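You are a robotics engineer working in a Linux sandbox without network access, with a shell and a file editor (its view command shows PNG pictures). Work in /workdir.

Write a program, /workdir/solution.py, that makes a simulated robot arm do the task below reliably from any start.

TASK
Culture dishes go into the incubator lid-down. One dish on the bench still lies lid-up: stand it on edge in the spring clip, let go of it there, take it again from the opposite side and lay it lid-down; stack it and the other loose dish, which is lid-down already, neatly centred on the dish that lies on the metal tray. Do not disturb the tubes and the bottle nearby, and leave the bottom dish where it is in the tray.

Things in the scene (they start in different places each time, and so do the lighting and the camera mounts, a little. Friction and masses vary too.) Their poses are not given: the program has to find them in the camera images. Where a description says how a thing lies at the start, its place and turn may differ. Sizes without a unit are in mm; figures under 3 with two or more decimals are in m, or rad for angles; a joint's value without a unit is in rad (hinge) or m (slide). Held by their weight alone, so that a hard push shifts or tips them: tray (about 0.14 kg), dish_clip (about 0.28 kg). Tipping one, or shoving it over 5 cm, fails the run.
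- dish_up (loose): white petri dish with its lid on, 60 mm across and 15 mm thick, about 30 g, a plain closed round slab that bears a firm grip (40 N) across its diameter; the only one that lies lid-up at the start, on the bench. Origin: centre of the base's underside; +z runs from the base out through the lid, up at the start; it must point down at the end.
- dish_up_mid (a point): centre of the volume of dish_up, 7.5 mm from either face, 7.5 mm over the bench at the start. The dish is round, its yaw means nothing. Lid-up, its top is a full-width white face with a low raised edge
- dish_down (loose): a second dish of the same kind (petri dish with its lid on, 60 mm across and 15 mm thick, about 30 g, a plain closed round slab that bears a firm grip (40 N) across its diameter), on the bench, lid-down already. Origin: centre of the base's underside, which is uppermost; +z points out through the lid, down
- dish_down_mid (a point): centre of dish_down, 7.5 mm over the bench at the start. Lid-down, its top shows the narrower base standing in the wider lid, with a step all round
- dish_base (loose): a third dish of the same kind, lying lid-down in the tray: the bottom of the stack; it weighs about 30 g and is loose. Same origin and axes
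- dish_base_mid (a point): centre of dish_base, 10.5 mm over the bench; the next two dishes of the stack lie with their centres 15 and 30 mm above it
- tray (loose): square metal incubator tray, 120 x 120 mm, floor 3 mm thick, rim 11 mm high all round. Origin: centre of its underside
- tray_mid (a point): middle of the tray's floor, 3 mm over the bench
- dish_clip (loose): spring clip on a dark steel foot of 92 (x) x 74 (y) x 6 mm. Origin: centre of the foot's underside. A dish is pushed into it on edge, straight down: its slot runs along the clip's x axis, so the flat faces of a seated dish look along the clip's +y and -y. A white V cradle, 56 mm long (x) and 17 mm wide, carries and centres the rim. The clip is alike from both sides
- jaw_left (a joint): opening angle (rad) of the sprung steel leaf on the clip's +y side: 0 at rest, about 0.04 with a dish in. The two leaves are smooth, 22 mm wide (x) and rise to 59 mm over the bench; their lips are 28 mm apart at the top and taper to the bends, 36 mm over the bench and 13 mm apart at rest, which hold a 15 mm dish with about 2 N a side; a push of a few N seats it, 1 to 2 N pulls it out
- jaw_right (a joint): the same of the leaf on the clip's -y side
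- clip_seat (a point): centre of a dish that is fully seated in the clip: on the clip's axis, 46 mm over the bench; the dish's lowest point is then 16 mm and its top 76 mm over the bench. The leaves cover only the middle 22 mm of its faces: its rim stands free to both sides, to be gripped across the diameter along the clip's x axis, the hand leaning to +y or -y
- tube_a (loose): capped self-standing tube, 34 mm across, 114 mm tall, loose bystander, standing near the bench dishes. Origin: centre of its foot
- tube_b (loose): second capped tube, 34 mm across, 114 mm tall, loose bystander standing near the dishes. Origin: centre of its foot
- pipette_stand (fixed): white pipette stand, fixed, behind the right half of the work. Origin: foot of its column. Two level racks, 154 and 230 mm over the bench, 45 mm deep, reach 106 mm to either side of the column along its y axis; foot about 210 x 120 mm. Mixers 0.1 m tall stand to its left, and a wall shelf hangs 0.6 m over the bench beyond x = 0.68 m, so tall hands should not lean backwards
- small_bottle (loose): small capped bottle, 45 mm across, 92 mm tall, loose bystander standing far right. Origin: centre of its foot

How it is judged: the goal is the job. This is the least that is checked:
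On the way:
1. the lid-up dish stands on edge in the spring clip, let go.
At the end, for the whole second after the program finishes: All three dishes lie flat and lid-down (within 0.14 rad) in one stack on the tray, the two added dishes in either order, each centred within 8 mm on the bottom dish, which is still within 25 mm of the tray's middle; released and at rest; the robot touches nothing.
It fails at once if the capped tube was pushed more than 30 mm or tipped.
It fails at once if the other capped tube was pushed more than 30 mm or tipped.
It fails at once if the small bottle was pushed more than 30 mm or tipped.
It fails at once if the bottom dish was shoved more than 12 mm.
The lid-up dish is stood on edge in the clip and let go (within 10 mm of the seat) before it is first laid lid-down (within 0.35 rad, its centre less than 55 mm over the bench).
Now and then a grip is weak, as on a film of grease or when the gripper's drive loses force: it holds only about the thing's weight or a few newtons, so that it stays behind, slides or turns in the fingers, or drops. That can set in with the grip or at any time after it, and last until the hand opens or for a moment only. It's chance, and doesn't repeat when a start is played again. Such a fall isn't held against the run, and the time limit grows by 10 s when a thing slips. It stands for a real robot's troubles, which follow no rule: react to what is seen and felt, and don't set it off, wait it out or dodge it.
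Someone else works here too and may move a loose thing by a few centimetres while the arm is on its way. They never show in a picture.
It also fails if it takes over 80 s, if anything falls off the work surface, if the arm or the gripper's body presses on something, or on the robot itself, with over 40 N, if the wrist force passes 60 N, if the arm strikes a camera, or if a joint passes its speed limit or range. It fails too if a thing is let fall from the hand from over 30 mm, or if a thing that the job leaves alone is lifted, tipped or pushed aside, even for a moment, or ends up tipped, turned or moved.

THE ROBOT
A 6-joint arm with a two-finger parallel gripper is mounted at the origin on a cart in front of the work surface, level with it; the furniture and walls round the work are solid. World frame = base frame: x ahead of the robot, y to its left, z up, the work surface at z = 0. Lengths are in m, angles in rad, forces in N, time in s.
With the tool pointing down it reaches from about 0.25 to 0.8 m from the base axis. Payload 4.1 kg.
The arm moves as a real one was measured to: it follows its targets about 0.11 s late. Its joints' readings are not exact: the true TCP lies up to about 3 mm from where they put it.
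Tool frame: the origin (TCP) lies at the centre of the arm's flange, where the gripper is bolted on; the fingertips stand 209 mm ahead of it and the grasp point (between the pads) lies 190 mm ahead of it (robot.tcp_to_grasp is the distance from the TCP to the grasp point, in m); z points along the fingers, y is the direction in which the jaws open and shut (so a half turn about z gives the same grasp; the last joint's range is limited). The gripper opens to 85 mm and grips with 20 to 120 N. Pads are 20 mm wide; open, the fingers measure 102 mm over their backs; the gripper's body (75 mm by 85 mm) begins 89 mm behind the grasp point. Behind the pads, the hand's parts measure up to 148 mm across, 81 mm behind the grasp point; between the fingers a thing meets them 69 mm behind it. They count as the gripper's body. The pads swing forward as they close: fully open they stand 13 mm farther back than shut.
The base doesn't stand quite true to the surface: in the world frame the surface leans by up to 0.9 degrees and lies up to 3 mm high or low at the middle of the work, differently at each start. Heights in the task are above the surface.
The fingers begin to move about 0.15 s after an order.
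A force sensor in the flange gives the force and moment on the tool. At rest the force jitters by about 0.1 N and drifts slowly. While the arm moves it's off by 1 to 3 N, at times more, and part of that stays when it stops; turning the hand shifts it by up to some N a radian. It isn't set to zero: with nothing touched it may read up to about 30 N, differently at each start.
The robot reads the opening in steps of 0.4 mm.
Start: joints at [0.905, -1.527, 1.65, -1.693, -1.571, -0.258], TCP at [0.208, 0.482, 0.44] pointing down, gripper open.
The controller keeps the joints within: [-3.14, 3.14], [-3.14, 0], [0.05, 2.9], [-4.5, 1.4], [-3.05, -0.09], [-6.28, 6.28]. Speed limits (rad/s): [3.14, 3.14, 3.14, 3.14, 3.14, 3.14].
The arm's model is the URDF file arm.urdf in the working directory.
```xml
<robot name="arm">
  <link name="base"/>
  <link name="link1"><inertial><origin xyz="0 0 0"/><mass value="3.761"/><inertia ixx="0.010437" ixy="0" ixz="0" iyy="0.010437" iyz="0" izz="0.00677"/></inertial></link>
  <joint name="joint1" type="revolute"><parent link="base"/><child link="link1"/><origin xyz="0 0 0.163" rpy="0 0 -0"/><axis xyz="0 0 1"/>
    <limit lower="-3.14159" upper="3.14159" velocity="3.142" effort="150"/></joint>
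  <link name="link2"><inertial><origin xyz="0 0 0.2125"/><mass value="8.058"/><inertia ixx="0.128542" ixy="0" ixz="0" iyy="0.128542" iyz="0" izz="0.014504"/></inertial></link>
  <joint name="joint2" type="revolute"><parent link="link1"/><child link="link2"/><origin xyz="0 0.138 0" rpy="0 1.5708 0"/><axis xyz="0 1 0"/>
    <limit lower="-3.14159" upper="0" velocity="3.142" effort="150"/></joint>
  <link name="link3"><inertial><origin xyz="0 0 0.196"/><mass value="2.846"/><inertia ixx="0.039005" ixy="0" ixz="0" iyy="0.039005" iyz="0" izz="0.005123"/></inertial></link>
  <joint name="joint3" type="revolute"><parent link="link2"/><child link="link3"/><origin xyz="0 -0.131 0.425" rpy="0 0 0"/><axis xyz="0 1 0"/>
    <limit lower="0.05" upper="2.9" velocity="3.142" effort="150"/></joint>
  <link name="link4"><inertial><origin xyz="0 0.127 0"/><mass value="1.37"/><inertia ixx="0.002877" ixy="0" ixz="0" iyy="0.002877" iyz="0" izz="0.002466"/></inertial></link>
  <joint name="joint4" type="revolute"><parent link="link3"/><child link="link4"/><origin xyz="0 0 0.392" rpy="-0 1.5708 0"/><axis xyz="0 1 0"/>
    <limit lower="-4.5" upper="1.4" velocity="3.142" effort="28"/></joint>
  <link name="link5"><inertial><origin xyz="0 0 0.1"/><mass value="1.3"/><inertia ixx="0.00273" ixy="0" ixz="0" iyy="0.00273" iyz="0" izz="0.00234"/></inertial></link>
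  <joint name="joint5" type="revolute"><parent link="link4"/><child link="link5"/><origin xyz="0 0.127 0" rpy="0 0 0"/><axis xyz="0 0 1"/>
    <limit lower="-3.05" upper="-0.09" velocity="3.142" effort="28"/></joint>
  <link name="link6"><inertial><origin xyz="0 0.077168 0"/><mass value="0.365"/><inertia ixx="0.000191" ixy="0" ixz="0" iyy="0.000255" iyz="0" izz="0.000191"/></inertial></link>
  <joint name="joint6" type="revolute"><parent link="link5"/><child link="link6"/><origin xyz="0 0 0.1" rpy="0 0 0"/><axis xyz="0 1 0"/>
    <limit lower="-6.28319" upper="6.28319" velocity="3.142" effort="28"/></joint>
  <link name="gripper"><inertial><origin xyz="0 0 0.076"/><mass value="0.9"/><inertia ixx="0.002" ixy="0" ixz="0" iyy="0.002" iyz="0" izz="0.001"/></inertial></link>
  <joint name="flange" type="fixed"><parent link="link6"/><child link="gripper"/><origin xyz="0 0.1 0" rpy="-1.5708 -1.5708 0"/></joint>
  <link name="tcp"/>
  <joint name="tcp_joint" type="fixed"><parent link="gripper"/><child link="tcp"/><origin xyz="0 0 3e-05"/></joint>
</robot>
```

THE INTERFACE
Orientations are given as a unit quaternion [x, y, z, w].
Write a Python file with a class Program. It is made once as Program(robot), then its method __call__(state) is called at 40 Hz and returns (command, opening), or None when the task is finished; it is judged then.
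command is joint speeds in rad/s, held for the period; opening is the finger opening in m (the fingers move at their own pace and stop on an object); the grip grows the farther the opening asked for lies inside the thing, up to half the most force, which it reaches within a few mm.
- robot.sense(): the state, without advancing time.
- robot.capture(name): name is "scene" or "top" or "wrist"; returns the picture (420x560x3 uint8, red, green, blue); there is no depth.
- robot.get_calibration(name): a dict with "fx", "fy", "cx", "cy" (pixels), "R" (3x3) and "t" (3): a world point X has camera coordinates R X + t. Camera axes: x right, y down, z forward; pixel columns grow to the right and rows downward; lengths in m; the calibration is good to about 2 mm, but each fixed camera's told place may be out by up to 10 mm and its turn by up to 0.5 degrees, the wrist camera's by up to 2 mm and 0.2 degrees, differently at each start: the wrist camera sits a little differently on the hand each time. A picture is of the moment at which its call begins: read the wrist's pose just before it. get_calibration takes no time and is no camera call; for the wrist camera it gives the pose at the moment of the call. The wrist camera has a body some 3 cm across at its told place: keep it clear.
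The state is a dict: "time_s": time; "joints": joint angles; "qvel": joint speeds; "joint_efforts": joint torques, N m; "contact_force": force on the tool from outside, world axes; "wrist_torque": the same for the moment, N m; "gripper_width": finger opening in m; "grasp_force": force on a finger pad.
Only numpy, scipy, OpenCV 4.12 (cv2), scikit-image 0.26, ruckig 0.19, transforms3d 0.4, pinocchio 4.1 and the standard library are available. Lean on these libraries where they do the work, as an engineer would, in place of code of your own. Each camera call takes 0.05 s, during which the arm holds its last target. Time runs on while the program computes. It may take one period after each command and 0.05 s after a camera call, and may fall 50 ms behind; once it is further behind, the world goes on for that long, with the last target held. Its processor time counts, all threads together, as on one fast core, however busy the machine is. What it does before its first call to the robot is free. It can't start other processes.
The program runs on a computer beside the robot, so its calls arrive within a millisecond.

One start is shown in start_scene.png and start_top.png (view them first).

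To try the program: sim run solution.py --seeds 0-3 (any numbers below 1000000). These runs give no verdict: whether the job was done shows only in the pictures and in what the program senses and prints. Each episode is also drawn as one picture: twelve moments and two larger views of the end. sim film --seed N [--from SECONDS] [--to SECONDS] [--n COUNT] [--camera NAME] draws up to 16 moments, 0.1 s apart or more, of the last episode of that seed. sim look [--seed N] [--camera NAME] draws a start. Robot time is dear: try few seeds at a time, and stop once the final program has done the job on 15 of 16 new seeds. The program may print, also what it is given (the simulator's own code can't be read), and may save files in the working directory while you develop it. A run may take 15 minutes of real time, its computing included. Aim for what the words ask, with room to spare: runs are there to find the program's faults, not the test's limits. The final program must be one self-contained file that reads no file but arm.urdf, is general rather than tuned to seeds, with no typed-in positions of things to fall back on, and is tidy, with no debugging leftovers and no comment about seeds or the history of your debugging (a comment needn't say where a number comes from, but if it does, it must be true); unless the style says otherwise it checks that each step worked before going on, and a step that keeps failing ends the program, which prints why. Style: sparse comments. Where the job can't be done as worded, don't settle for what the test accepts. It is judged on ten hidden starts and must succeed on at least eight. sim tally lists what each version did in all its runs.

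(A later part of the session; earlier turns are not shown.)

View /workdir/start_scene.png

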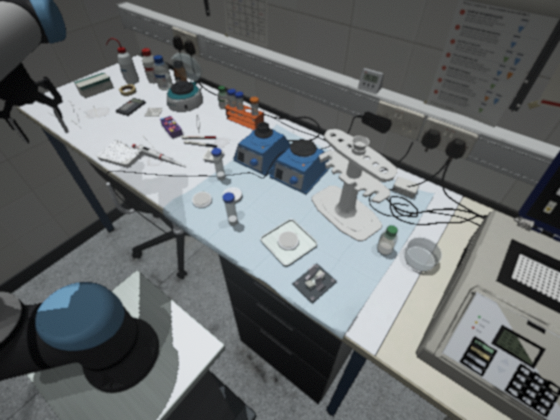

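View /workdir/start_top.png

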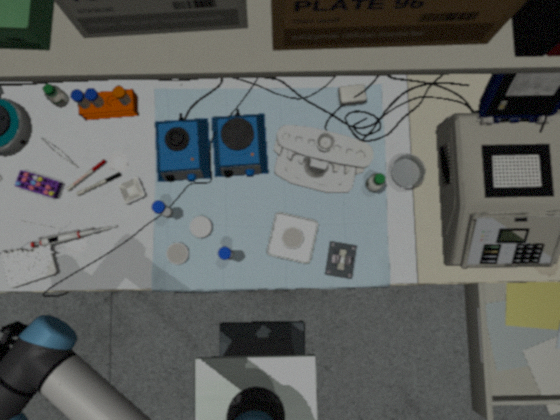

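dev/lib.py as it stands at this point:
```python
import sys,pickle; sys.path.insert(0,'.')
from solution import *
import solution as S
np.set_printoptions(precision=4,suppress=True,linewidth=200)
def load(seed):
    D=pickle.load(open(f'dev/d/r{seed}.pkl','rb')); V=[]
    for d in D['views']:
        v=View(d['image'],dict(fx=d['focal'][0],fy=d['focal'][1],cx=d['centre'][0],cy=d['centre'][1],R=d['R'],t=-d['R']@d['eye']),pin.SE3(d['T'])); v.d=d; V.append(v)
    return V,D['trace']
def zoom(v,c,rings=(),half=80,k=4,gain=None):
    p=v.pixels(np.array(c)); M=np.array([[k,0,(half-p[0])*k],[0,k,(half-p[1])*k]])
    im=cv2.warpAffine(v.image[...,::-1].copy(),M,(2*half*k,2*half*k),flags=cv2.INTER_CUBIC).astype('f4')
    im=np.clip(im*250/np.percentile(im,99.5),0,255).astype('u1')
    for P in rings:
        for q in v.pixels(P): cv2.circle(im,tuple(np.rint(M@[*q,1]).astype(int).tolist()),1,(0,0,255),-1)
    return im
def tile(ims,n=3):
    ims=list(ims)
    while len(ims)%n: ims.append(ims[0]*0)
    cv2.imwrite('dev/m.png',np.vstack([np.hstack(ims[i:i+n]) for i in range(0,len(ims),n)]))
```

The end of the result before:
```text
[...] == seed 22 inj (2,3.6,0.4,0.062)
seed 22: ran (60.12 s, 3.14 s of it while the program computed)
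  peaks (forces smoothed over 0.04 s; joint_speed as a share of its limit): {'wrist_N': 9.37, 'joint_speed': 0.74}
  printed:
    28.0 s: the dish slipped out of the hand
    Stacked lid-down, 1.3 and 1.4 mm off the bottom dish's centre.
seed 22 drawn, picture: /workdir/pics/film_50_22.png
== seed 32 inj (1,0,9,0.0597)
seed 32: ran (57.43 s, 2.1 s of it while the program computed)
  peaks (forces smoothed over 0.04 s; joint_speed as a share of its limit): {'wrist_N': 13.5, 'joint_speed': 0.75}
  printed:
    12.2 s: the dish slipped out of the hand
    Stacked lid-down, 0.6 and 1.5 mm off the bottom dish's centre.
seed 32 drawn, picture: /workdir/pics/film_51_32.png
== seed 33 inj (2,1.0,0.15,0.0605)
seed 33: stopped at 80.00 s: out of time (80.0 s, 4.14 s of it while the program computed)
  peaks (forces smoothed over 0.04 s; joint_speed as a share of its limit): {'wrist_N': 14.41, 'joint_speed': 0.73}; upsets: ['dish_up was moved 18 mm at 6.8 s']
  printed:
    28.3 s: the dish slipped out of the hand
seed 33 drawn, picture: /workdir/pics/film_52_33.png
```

```bash
cd /workdir; f(){ awk -v a=$2 -v b=$3 '$1>=a && $1<=b' dev/d/r$1.txt | grep -v "relocate" | cut -c1-250; echo; }; f 33 24 80; f 31 40 70; f 22 27 50
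```

```text
26.2 [v11] touch -0.0009 [0.5373 0.1267 0.0055]
26.9 [v11] grasp 0.0571 26.3943
26.9 [v12] in hand -0.0002 1.2342 [-0.0002  0.0003 -0.0013] 1.2364
27.4 [v12] choose [-89.2245 -45.    ] comfort 0.0250
27.4 [v12] travel ((0.02), (0.025840648242853106), (-0.0008406482428531051))
28.3 [v12] SETBACK the dish slipped out of the hand
28.5 [v12] travel ((0.0), (0.04765453047650574), (-0.022654530476505737))
29.8 [v13] travel ((0.0), (0.12315999999999994), (-0.09815999999999994))
30.8 [v14] travel ((0.0), (0.11545133868882616), (-0.09045133868882616))
31.8 [v15] travel ((0.0), (0.0739679575948439), (-0.048967957594843896))
32.9 [v16] clip [ 0.4744 -0.2243  0.0001  0.0108] [(1.4839136600494385), (0.21916663646697998)]
32.9 [v16] tray [ 0.509  -0.0843 -0.0001 -0.086 ] [(0.9783996343612671), (0.4708368182182312)]
32.9 [v16] sighted [((1.178760290145874), ([0.5296, 0.0927, 0.005 ]), (0.025925925)), ((0.5088087320327759), ([0.5795, 0.1513, 0.0048]), (-0.04296875))]
32.9 [v16] survey [([ 0.5078, -0.0895,  0.0084]), ([ 0.5078, -0.0904,  0.0239])] [Dish(centre=([0.5291, 0.092 , 0.005 ]), lid=([0., 0., 1.]))] 0.0465 [([0.3704, 0.0935]), ([0.5312, 0.2028]), ([ 0.5963, -0.2843])]
32.9 [v16] choose [-90.  45.] comfort 0.0250
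32.9 [v16] travel ((0.0), (0.031048409317074574), (-0.006048409317074573))
35.1 [v17] travel ((0.02), (0.024867394759978994), (0.0))
36.5 [v18] hover [ 0.0003 -0.001   0.0014] 1.2943
38.8 [v18] touch -0.0001 [0.5303 0.0916 0.005 ]
39.5 [v18] grasp 0.0571 26.5381
39.5 [v19] in hand -0.0002 1.2301 [-0.0002  0.0003 -0.0071] 1.2485
40.1 [v19] choose [-89.3813 -45.    ] comfort 0.0250
40.1 [v19] travel ((0.02), (0.024601151344002), (0.0))
41.6 [v20] clip [ 0.4747 -0.2244 -0.0007  0.0137] [(1.5462874174118042), (0.4439658522605896)]
41.6 [v20] in hand 0.0002 0.7332 [ 0.0002  0.0007 -0.0225] 0.7584
41.6 [v20] choose [-89.2124 -45.    ] comfort 0.0250
41.6 [v20] travel ((0.0), (0.005141709839185583), (0.0))
43.0 [v21] in hand -0.0002 0.7759 [-0.001   0.005  -0.0687] 0.7703
43.0 [v21] confirm [-0.0007 -0.0019 -0.0034  0.    ] 0.6244 [-0.0015 -0.0012  0.      0.    ] 0.5873
46.0 [v21] seated True -0.0006
46.9 [v21] choose [-89.2124  45.    ] comfort 0.0249
46.9 [v21] travel ((0.0), (0.0113604753555424), (0.0))
48.0 [v22] clip [ 0.4746 -0.2229 -0.0009  0.0079] [(1.5526189804077148), (0.4948529601097107)]
48.0 [v22] choose [-89.5452  45.    ] comfort 0.0247
48.0 [v22] travel ((0.06), (0.019143013983630323), (0.0))
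49.8 [v23] in clip [ 0.0001 -0.0012  0.0027] -0.0171 0.8383
51.4 [v23] grasp 0.0571 25.1171
52.1 [v23] choose [-90. -45.] comfort 0.0250
52.1 [v23] travel ((0.0), (0.005845631010409552), (0.0))
53.2 [v24] in hand 0.0003 0.9571 [0.0003 0.0026 0.0482] 1.0233
53.2 [v24] tray [ 0.0024  0.0037 -0.0024  0.0049] 0.9361
53.2 [v24] choose [-60. -45.] comfort 0.0250
53.2 [v24] travel ((0.12), (0.026213196414353317), (-0.0012131964143533153))
57.3 [v24] placed True 0.0011
58.1 [v24] choose [-60.   0.] comfort 0.0250
58.1 [v24] travel ((0.1), (0.022975906548531023), (0.0))
60.3 [v25] travel ((0.0), (0.027112201602440086), (-0.002112201602440085))
61.1 [v26] hover [-0.0001 -0.0007 -0.0005] 1.0740
63.4 [v26] grasp 0.0571 25.8288
63.4 [v27] in hand 0.0020 0.8652 [ 0.0019  0.004  -0.0349] 1.0017
63.9 [v27] choose [-60.   0.] comfort 0.0250
63.9 [v27] travel ((0.0), (0.005394034770026659), (0.0))
64.7 [v28] in hand -0.0003 0.8488 [-0.0001  0.0036 -0.03  ] 1.0742
64.7 [v28] tray [ 0.0013  0.0002 -0.      0.0043] 0.9094
64.7 [v28] choose [-60.      -1.7178] comfort 0.0250
64.7 [v28] travel ((0.0), (0.006577734525714488), (0.0))
65.6 [v29] in hand 0.0000 1.0906 [ 0.     -0.      0.0009] 1.0902
65.6 [v29] confirm [ 0.     -0.0011  0.0009  0.    ] 0.8375 [ 0.    -0.001  0.     0.   ] 0.8157
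67.8 [v29] placed True -0.0008
68.5 [v29] travel ((0.0), (0.026155118363585396), (-0.0011551183635853945))
69.3 [v30] after [ 0.0003  0.0006 -0.0008]
69.3 [v30] choose [-50.   0.] comfort 0.0185
69.3 [v30] travel ((0.04), (0.026196022078091144), (-0.0011960220780911426))
71.4 [v31] travel ((0.0), (0.022662468070400014), (0.0))
72.2 [v32] hover [-0.     -0.0008  0.0003] 1.1571
74.5 [v32] touch 0.0000 [0.4479 0.2118 0.0053]
75.3 [v32] grasp 0.0575 27.7417
75.3 [v33] in hand 0.0008 1.0813 [ 0.0009  0.0013 -0.0266] 1.1132
75.9 [v33] choose [-50.   0.] comfort 0.0250
75.9 [v33] travel ((0.1), (0.022633842714617106), (0.0))
78.0 [v34] in hand 0.0000 1.0441 [ 0.0001  0.0011 -0.0308] 1.0844
78.0 [v34] tray [-0.0013  0.0001 -0.      0.0017] 0.9369
78.0 [v34] choose [-50.   0.] comfort 0.0250
78.0 [v34] travel ((0.0), (0.0028041100703089725), (0.0))
78.9 [v35] in hand 0.0000 1.0500 [ 0.0001  0.0011 -0.0194] 1.0799
78.9 [v35] confirm [ 0.0027 -0.0013 -0.0034  0.    ] 0.9706 [ 0.0001 -0.0011  0.      0.    ] 0.8321

40.4 [v17] grasp 0.0571 25.8917
41.2 [v17] choose [250. -61.] comfort 0.0205
41.2 [v17] travel ((0.0), (0.005059337834063225), (0.0))
41.5 [v17] SETBACK the dish slipped out of the hand
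41.8 [v17] travel ((0.0), (0.0198685100808537), (0.0))
43.9 [v18] travel ((0.0), (0.10399872171522982), (-0.07899872171522981))
44.9 [v19] travel ((0.0), (0.10494988654308839), (-0.07994988654308838))
46.0 [v20] travel ((0.0), (0.12326839343966353), (-0.09826839343966354))
47.0 [v21] clip [ 0.4637 -0.2988 -0.0028 -0.2257] [(1.0323283672332764), (0.3361175060272217)]
47.0 [v21] tray [ 0.515  -0.0624 -0.0055  0.0276] [(1.0459634065628052), (0.2751065194606781)]
47.0 [v21] sighted []
47.0 [v21] on stack? 0.9142 [ 0.5071 -0.0608  0.0402] 0.5718
47.0 [v21] survey [([ 0.5118, -0.0614,  0.0089]), ([ 0.5114, -0.0618,  0.0252])] [] 0.0102 [([0.5154, 0.1641]), ([ 0.3798, -0.0223]), ([ 0.6067, -0.3204])]
47.0 [v21] choose [ 77.0709 -37.    ] comfort 0.0250
47.0 [v21] travel ((0.0), (0.028939843531946875), (-0.003939843531946874))
49.2 [v22] clip [ 0.4626 -0.2997 -0.0013 -0.2225] [(1.2808725833892822), (0.24978232383728027)]
49.2 [v22] choose [ 77.2493 -37.    ] comfort 0.0250
49.2 [v22] travel ((0.0), (0.009179571550819773), (0.0))
50.3 [v23] in clip [-0.0027 -0.0111  0.0203] -0.3330 0.6422
51.8 [v23] grasp 0.0571 24.5328
54.1 [v23] seated True 0.0011
54.9 [v23] choose [ 77.2493 -37.    ] comfort 0.0250
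54.9 [v23] travel ((0.0), (0.013574217742651488), (0.0))
55.9 [v24] clip [ 0.4633 -0.2975 -0.0013 -0.2216] [(1.5426499843597412), (0.45460185408592224)]
55.9 [v24] choose [ 77.3028 -37.    ] comfort 0.0250
55.9 [v24] travel ((0.0), (0.00917957155081978), (0.0))
57.0 [v25] in clip [-0.0004 -0.0007 -0.0009] -0.0859 0.7984
58.8 [v25] grasp 0.0571 26.0184
59.5 [v25] choose [80. 53.] comfort 0.0239
59.5 [v25] travel ((0.0), (0.0021870593628657217), (0.0))
60.6 [v26] in hand 0.0011 0.5831 [-0.0002  0.0001  0.0638] 0.8029
60.6 [v26] tray [-0.0012 -0.0012  0.0039 -0.0002] 1.0412
60.6 [v26] choose [230.      56.6574] comfort 0.0250
60.6 [v26] travel ((0.02), (0.008034016662140209), (0.0))
63.9 [v27] in hand 0.0002 0.9699 [0.0003 0.     0.0076] 0.9913
63.9 [v27] confirm [0.0023 0.0007 0.0024 0.    ] 0.6950 [0.0037 0.0029 0.     0.    ] 0.6097
65.8 [v27] placed True 0.0015
66.5 [v27] travel ((0.0), (0.022318018181336902), (0.0))
67.7 [v28] after [-0.0014 -0.0008  0.0015]

27.1 [v13] clip [ 0.4749 -0.2387 -0.001   0.3809] [(1.5717271566390991), (0.28193381428718567)]
27.1 [v13] in hand 0.0001 0.8456 [ 0.0001  0.0022 -0.014 ] 0.9141
27.1 [v13] choose [111.8229 -45.    ] comfort 0.0181
27.1 [v13] travel ((0.0), (0.005162897493705694), (0.0))
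28.0 [v13] SETBACK the dish slipped out of the hand
28.3 [v13] travel ((0.0), (0.020694678940814323), (0.0))
29.3 [v14] travel ((0.0), (0.10029556220148458), (-0.07529556220148459))
30.4 [v15] travel ((0.0), (0.10096221963280148), (-0.07596221963280148))
31.4 [v16] travel ((0.0), (0.12348923905271017), (-0.09848923905271018))
32.4 [v17] clip [ 0.4749 -0.2368 -0.0027  0.3785] [(1.0624772310256958), (0.2159986048936844)]
32.4 [v17] tray [ 0.4615 -0.0617 -0.0049  0.0462] [(0.9102752208709717), (0.1855931282043457)]
32.4 [v17] sighted [((1.1684516668319702), ([ 0.4789, -0.3044,  0.005 ]), (-0.0037313432)), ((0.6183608770370483), ([ 0.4305, -0.4009,  0.0054]), (-0.010714286)), ((0.562073290348053), ([0.3535, 0.0507, 0.0049]), (-0.07024793)), ((0.5159274339675903)
32.4 [v17] survey [([ 0.4636, -0.0623,  0.0075]), ([ 0.4626, -0.0616,  0.0231])] [Dish(centre=([ 0.4793, -0.3041,  0.005 ]), lid=([0., 0., 1.]))] 0.0091 [([0.3797, 0.0881]), ([0.556 , 0.2293]), ([ 0.6056, -0.308 ])]
32.4 [v17] choose [-70.  37.] comfort 0.0186
32.4 [v17] travel ((0.0), (0.02795688596804359), (-0.002956885968043589))
35.3 [v18] travel ((0.06), (0.020631530339198397), (0.0))
36.8 [v19] hover [ 0.0001 -0.0018  0.0038] 0.7883
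38.9 [v19] touch 0.0014 [ 0.4801 -0.3031  0.005 ]
39.6 [v19] grasp 0.0575 28.3335
39.6 [v20] in hand -0.0001 0.7003 [-0.0028 -0.0011 -0.1276] 1.2731
40.2 [v20] choose [-68.3127 -60.3108] comfort 0.0037
40.2 [v20] travel ((0.06), (0.001788064397982736), (0.0))
41.7 [v21] clip [ 0.4754 -0.2365 -0.0016  0.3753] [(1.5681865215301514), (0.2590508759021759)]
41.7 [v21] in hand 0.0001 0.9700 [ 0.0002 -0.0001  0.0056] 0.9787
41.7 [v21] choose [-68.4947 -60.3108] comfort 0.0026
41.7 [v21] travel ((0.0), (0.005357123680256801), (0.0))
43.5 [v22] in hand -0.0003 0.9925 [-0.0003 -0.      0.0097] 1.0187
43.5 [v22] confirm [-0.0013 -0.0022 -0.001   0.    ] 0.4674 [-0.0016 -0.0018  0.      0.    ] 0.4583
46.6 [v22] seated True -0.0006
47.4 [v22] choose [-68.4947  37.    ] comfort 0.0250
47.4 [v22] travel ((0.0), (0.009923234655583486), (0.0))
49.0 [v23] clip [ 0.4745 -0.2346 -0.0016  0.3787] [(1.5684789419174194), (0.3258651793003082)]
49.0 [v23] choose [-68.2999  37.    ] comfort 0.0250
49.0 [v23] travel ((0.0), (0.008387013957235727), (0.0007925575935840111))
```

```bash
cd /workdir; grep "relocate\|survey" dev/d/r33.txt | cut -c1-150; cat > dev/t14.py <<'E'
from lib import *
for s in list(range(5,14))+list(range(20,34)):
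    V,T=load(s); print(s,np.array([mount_error(v,.0853)*1000 for v in V[1:4]]).round(1).tolist(), ((V[0].eye-V[0].hand.translation)@V[0].hand.rotation-[.0721,.0154,.0201]).round(4)*1000)
E
python dev/t14.py
```

```text
4.6 [v3] survey [([ 0.5116, -0.0845,  0.009 ])] [Dish(centre=([0.5172, 0.1242, 0.0064]), lid=([0., 0., 1.])), Dish(centre=([0.4471, 0.2107, 0.0065]), 
7.4 [v4] relocate [0.5172 0.1242 0.0064] (([0.4479, 0.2105, 0.0064]), (1.0632736682891846)) 0.9534 0.0675
7.4 [v4] relocate [0.4471 0.2107 0.0067] (([0.4482, 0.2103, 0.0067]), (1.0942888259887695)) 0.8181 0.0680
14.9 [v7] relocate [0.5358 0.1276 0.0064] (([0.5678, 0.0074, 0.0064]), (0.16518929600715637)) 0.0337 -0.1070
14.9 [v7] relocate [ 0.5116 -0.0845  0.0084] (([ 0.5127, -0.086 ,  0.0084]), (1.1008424758911133)) 0.1621 0.0571
19.3 [v9] relocate [0.5358 0.1276 0.0064] (([0.5658, 0.0103, 0.0064]), (0.20038828253746033)) 0.0587 -0.1087
19.3 [v9] relocate [ 0.5128 -0.086   0.0239] (([ 0.5127, -0.0868,  0.0239]), (1.0759222507476807)) 0.2745 0.0596
22.2 [v10] relocate [0.5358 0.1276 0.0055] (([0.5373, 0.1267, 0.0055]), (1.1055021286010742)) 0.4733 0.0241
32.9 [v16] survey [([ 0.5078, -0.0895,  0.0084]), ([ 0.5078, -0.0904,  0.0239])] [Dish(centre=([0.5291, 0.092 , 0.005 ]), lid=([0., 0., 1.]))] 0.0465 
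35.1 [v17] relocate [0.5291 0.092  0.005 ] (([0.5303, 0.0916, 0.005 ]), (1.0896387100219727)) 0.3299 0.0269
53.2 [v24] relocate [ 0.5078 -0.0904  0.0239] (([ 0.513 , -0.0851,  0.0239]), (1.0404212474822998)) 0.1535 0.0681
60.3 [v25] relocate [0.4483 0.2103 0.0067] (([0.5054, 0.0979, 0.0067]), (0.2953283190727234)) 0.3016 -0.1091
60.3 [v25] relocate [ 0.513  -0.0851  0.0239] (([ 0.5127, -0.085 ,  0.0239]), (0.9368394613265991)) 0.2643 0.0693
64.7 [v28] relocate [0.4483 0.2103 0.0067] (([0.4751, 0.125 , 0.0067]), (0.17135675251483917)) 0.1604 0.0000
64.7 [v28] relocate [ 0.5078 -0.0895  0.008 ] (([ 0.5132, -0.0842,  0.008 ]), (0.9558871984481812)) 0.3431 0.0693
69.3 [v30] relocate [0.4483 0.2103 0.0067] (([0.5053, 0.0964, 0.0067]), (0.26154080033302307)) 0.2623 -0.1091
69.3 [v30] relocate [ 0.5134 -0.0844  0.0223] (([ 0.5135, -0.0836,  0.0223]), (0.9564971923828125)) 0.2493 0.0693
71.4 [v31] relocate [0.4483 0.2103 0.0053] (([0.4479, 0.2118, 0.0053]), (1.0325005054473877)) 0.1148 0.0706
78.0 [v34] relocate [ 0.5135 -0.0836  0.0223] (([ 0.5135, -0.0837,  0.0223]), (0.897290825843811)) 0.3048 0.0702
5 [[0.2, 0.0, -1.2], [0.2, -0.0, -1.3], [0.3, 0.0, -1.1]] [-2.5 -0.8  0.8]
6 [[0.3, 0.0, -0.8], [0.3, 0.1, -0.9], [0.3, 0.1, -0.8]] [-0.7 -0.9  2.9]
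7 [[0.4, 0.1, -0.4], [0.3, 0.1, -0.1], [0.3, 0.1, -0.2]] [-0.8  0.1  1.3]
8 [[0.3, 0.1, -0.8], [0.3, 0.1, -0.7], [0.3, 0.1, -0.8]] [-0.5  0.3  1.6]
9 [[0.4, 0.1, -1.2], [0.2, 0.0, -0.7], [0.7, 0.2, -0.8]] [-1.  -1.1  1.5]
10 [[0.3, 0.1, -0.8], [0.3, 0.1, -0.8], [0.3, 0.1, -0.9]] [0.3 0.9 0.2]
11 [[0.2, 0.1, -0.7], [0.1, 0.0, -1.5], [0.2, 0.1, -0.7]] [ 0.6 -1.   0.5]
12 [[0.5, 0.2, -0.7], [0.4, 0.0, -1.0], [0.5, 0.2, -0.7]] [-1.7 -0.2  2.5]
13 [[0.2, -0.0, -0.8], [0.3, 0.1, -0.9], [0.2, 0.0, -0.6]] [-0.7 -1.3  1.7]
20 [[0.5, 0.1, -1.0], [0.2, 0.1, -1.2], [0.2, 0.1, -0.9]] [-0.9 -0.4  2. ]
21 [[0.1, 0.0, -0.7], [0.2, 0.1, -0.7], [0.3, 0.1, -0.7]] [-1.5 -0.5  1.7]
22 [[0.3, 0.0, -1.0], [0.3, -0.0, -1.0], [0.3, 0.0, -0.9]] [-0.3 -0.6  0.8]
23 [[0.3, 0.1, -0.7], [0.2, 0.0, -1.1], [0.3, 0.1, -0.7]] [-0.3 -0.6  2.9]
24 [[0.4, 0.1, -0.5], [0.5, 0.2, -0.5], [0.5, 0.1, -0.5]] [-2.4  1.2  0.5]
25 [[0.3, 0.1, -0.7], [0.2, -0.0, -1.4], [0.4, 0.1, -0.7]] [-0.1  1.   1.4]
26 [[0.2, 0.1, -0.4], [0.2, 0.0, -0.7], [0.2, 0.1, -0.5]] [0.7 0.2 1.5]
27 [[0.3, 0.1, -0.9], [0.3, 0.1, -1.0], [0.3, 0.1, -0.9]] [-1.1 -1.7  0.7]
28 [[0.3, 0.1, -1.2], [0.3, 0.1, -1.3], [0.3, 0.1, -0.9]] [-1.9  0.5  0.5]
29 [[0.4, 0.0, -0.4], [0.4, 0.1, -0.7], [0.4, 0.1, -0.7]] [ 0.2 -0.5  2. ]
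30 [[0.2, 0.0, -0.8], [0.3, 0.0, -0.9], [0.4, 0.1, -0.6]] [ 0.1 -0.3  0.4]
31 [[0.3, 0.1, -0.8], [0.2, 0.0, -1.1], [0.4, 0.1, -0.8]] [-2.1 -1.9  1.4]
32 [[0.5, 0.1, -0.9], [0.2, 0.0, -1.3], [0.5, 0.1, -0.6]] [-1.2 -0.   2.2]
33 [[0.2, 0.1, -1.2], [0.2, 0.1, -1.2], [0.4, 0.1, -1.0]] [-2.9 -0.4  1.4]
```

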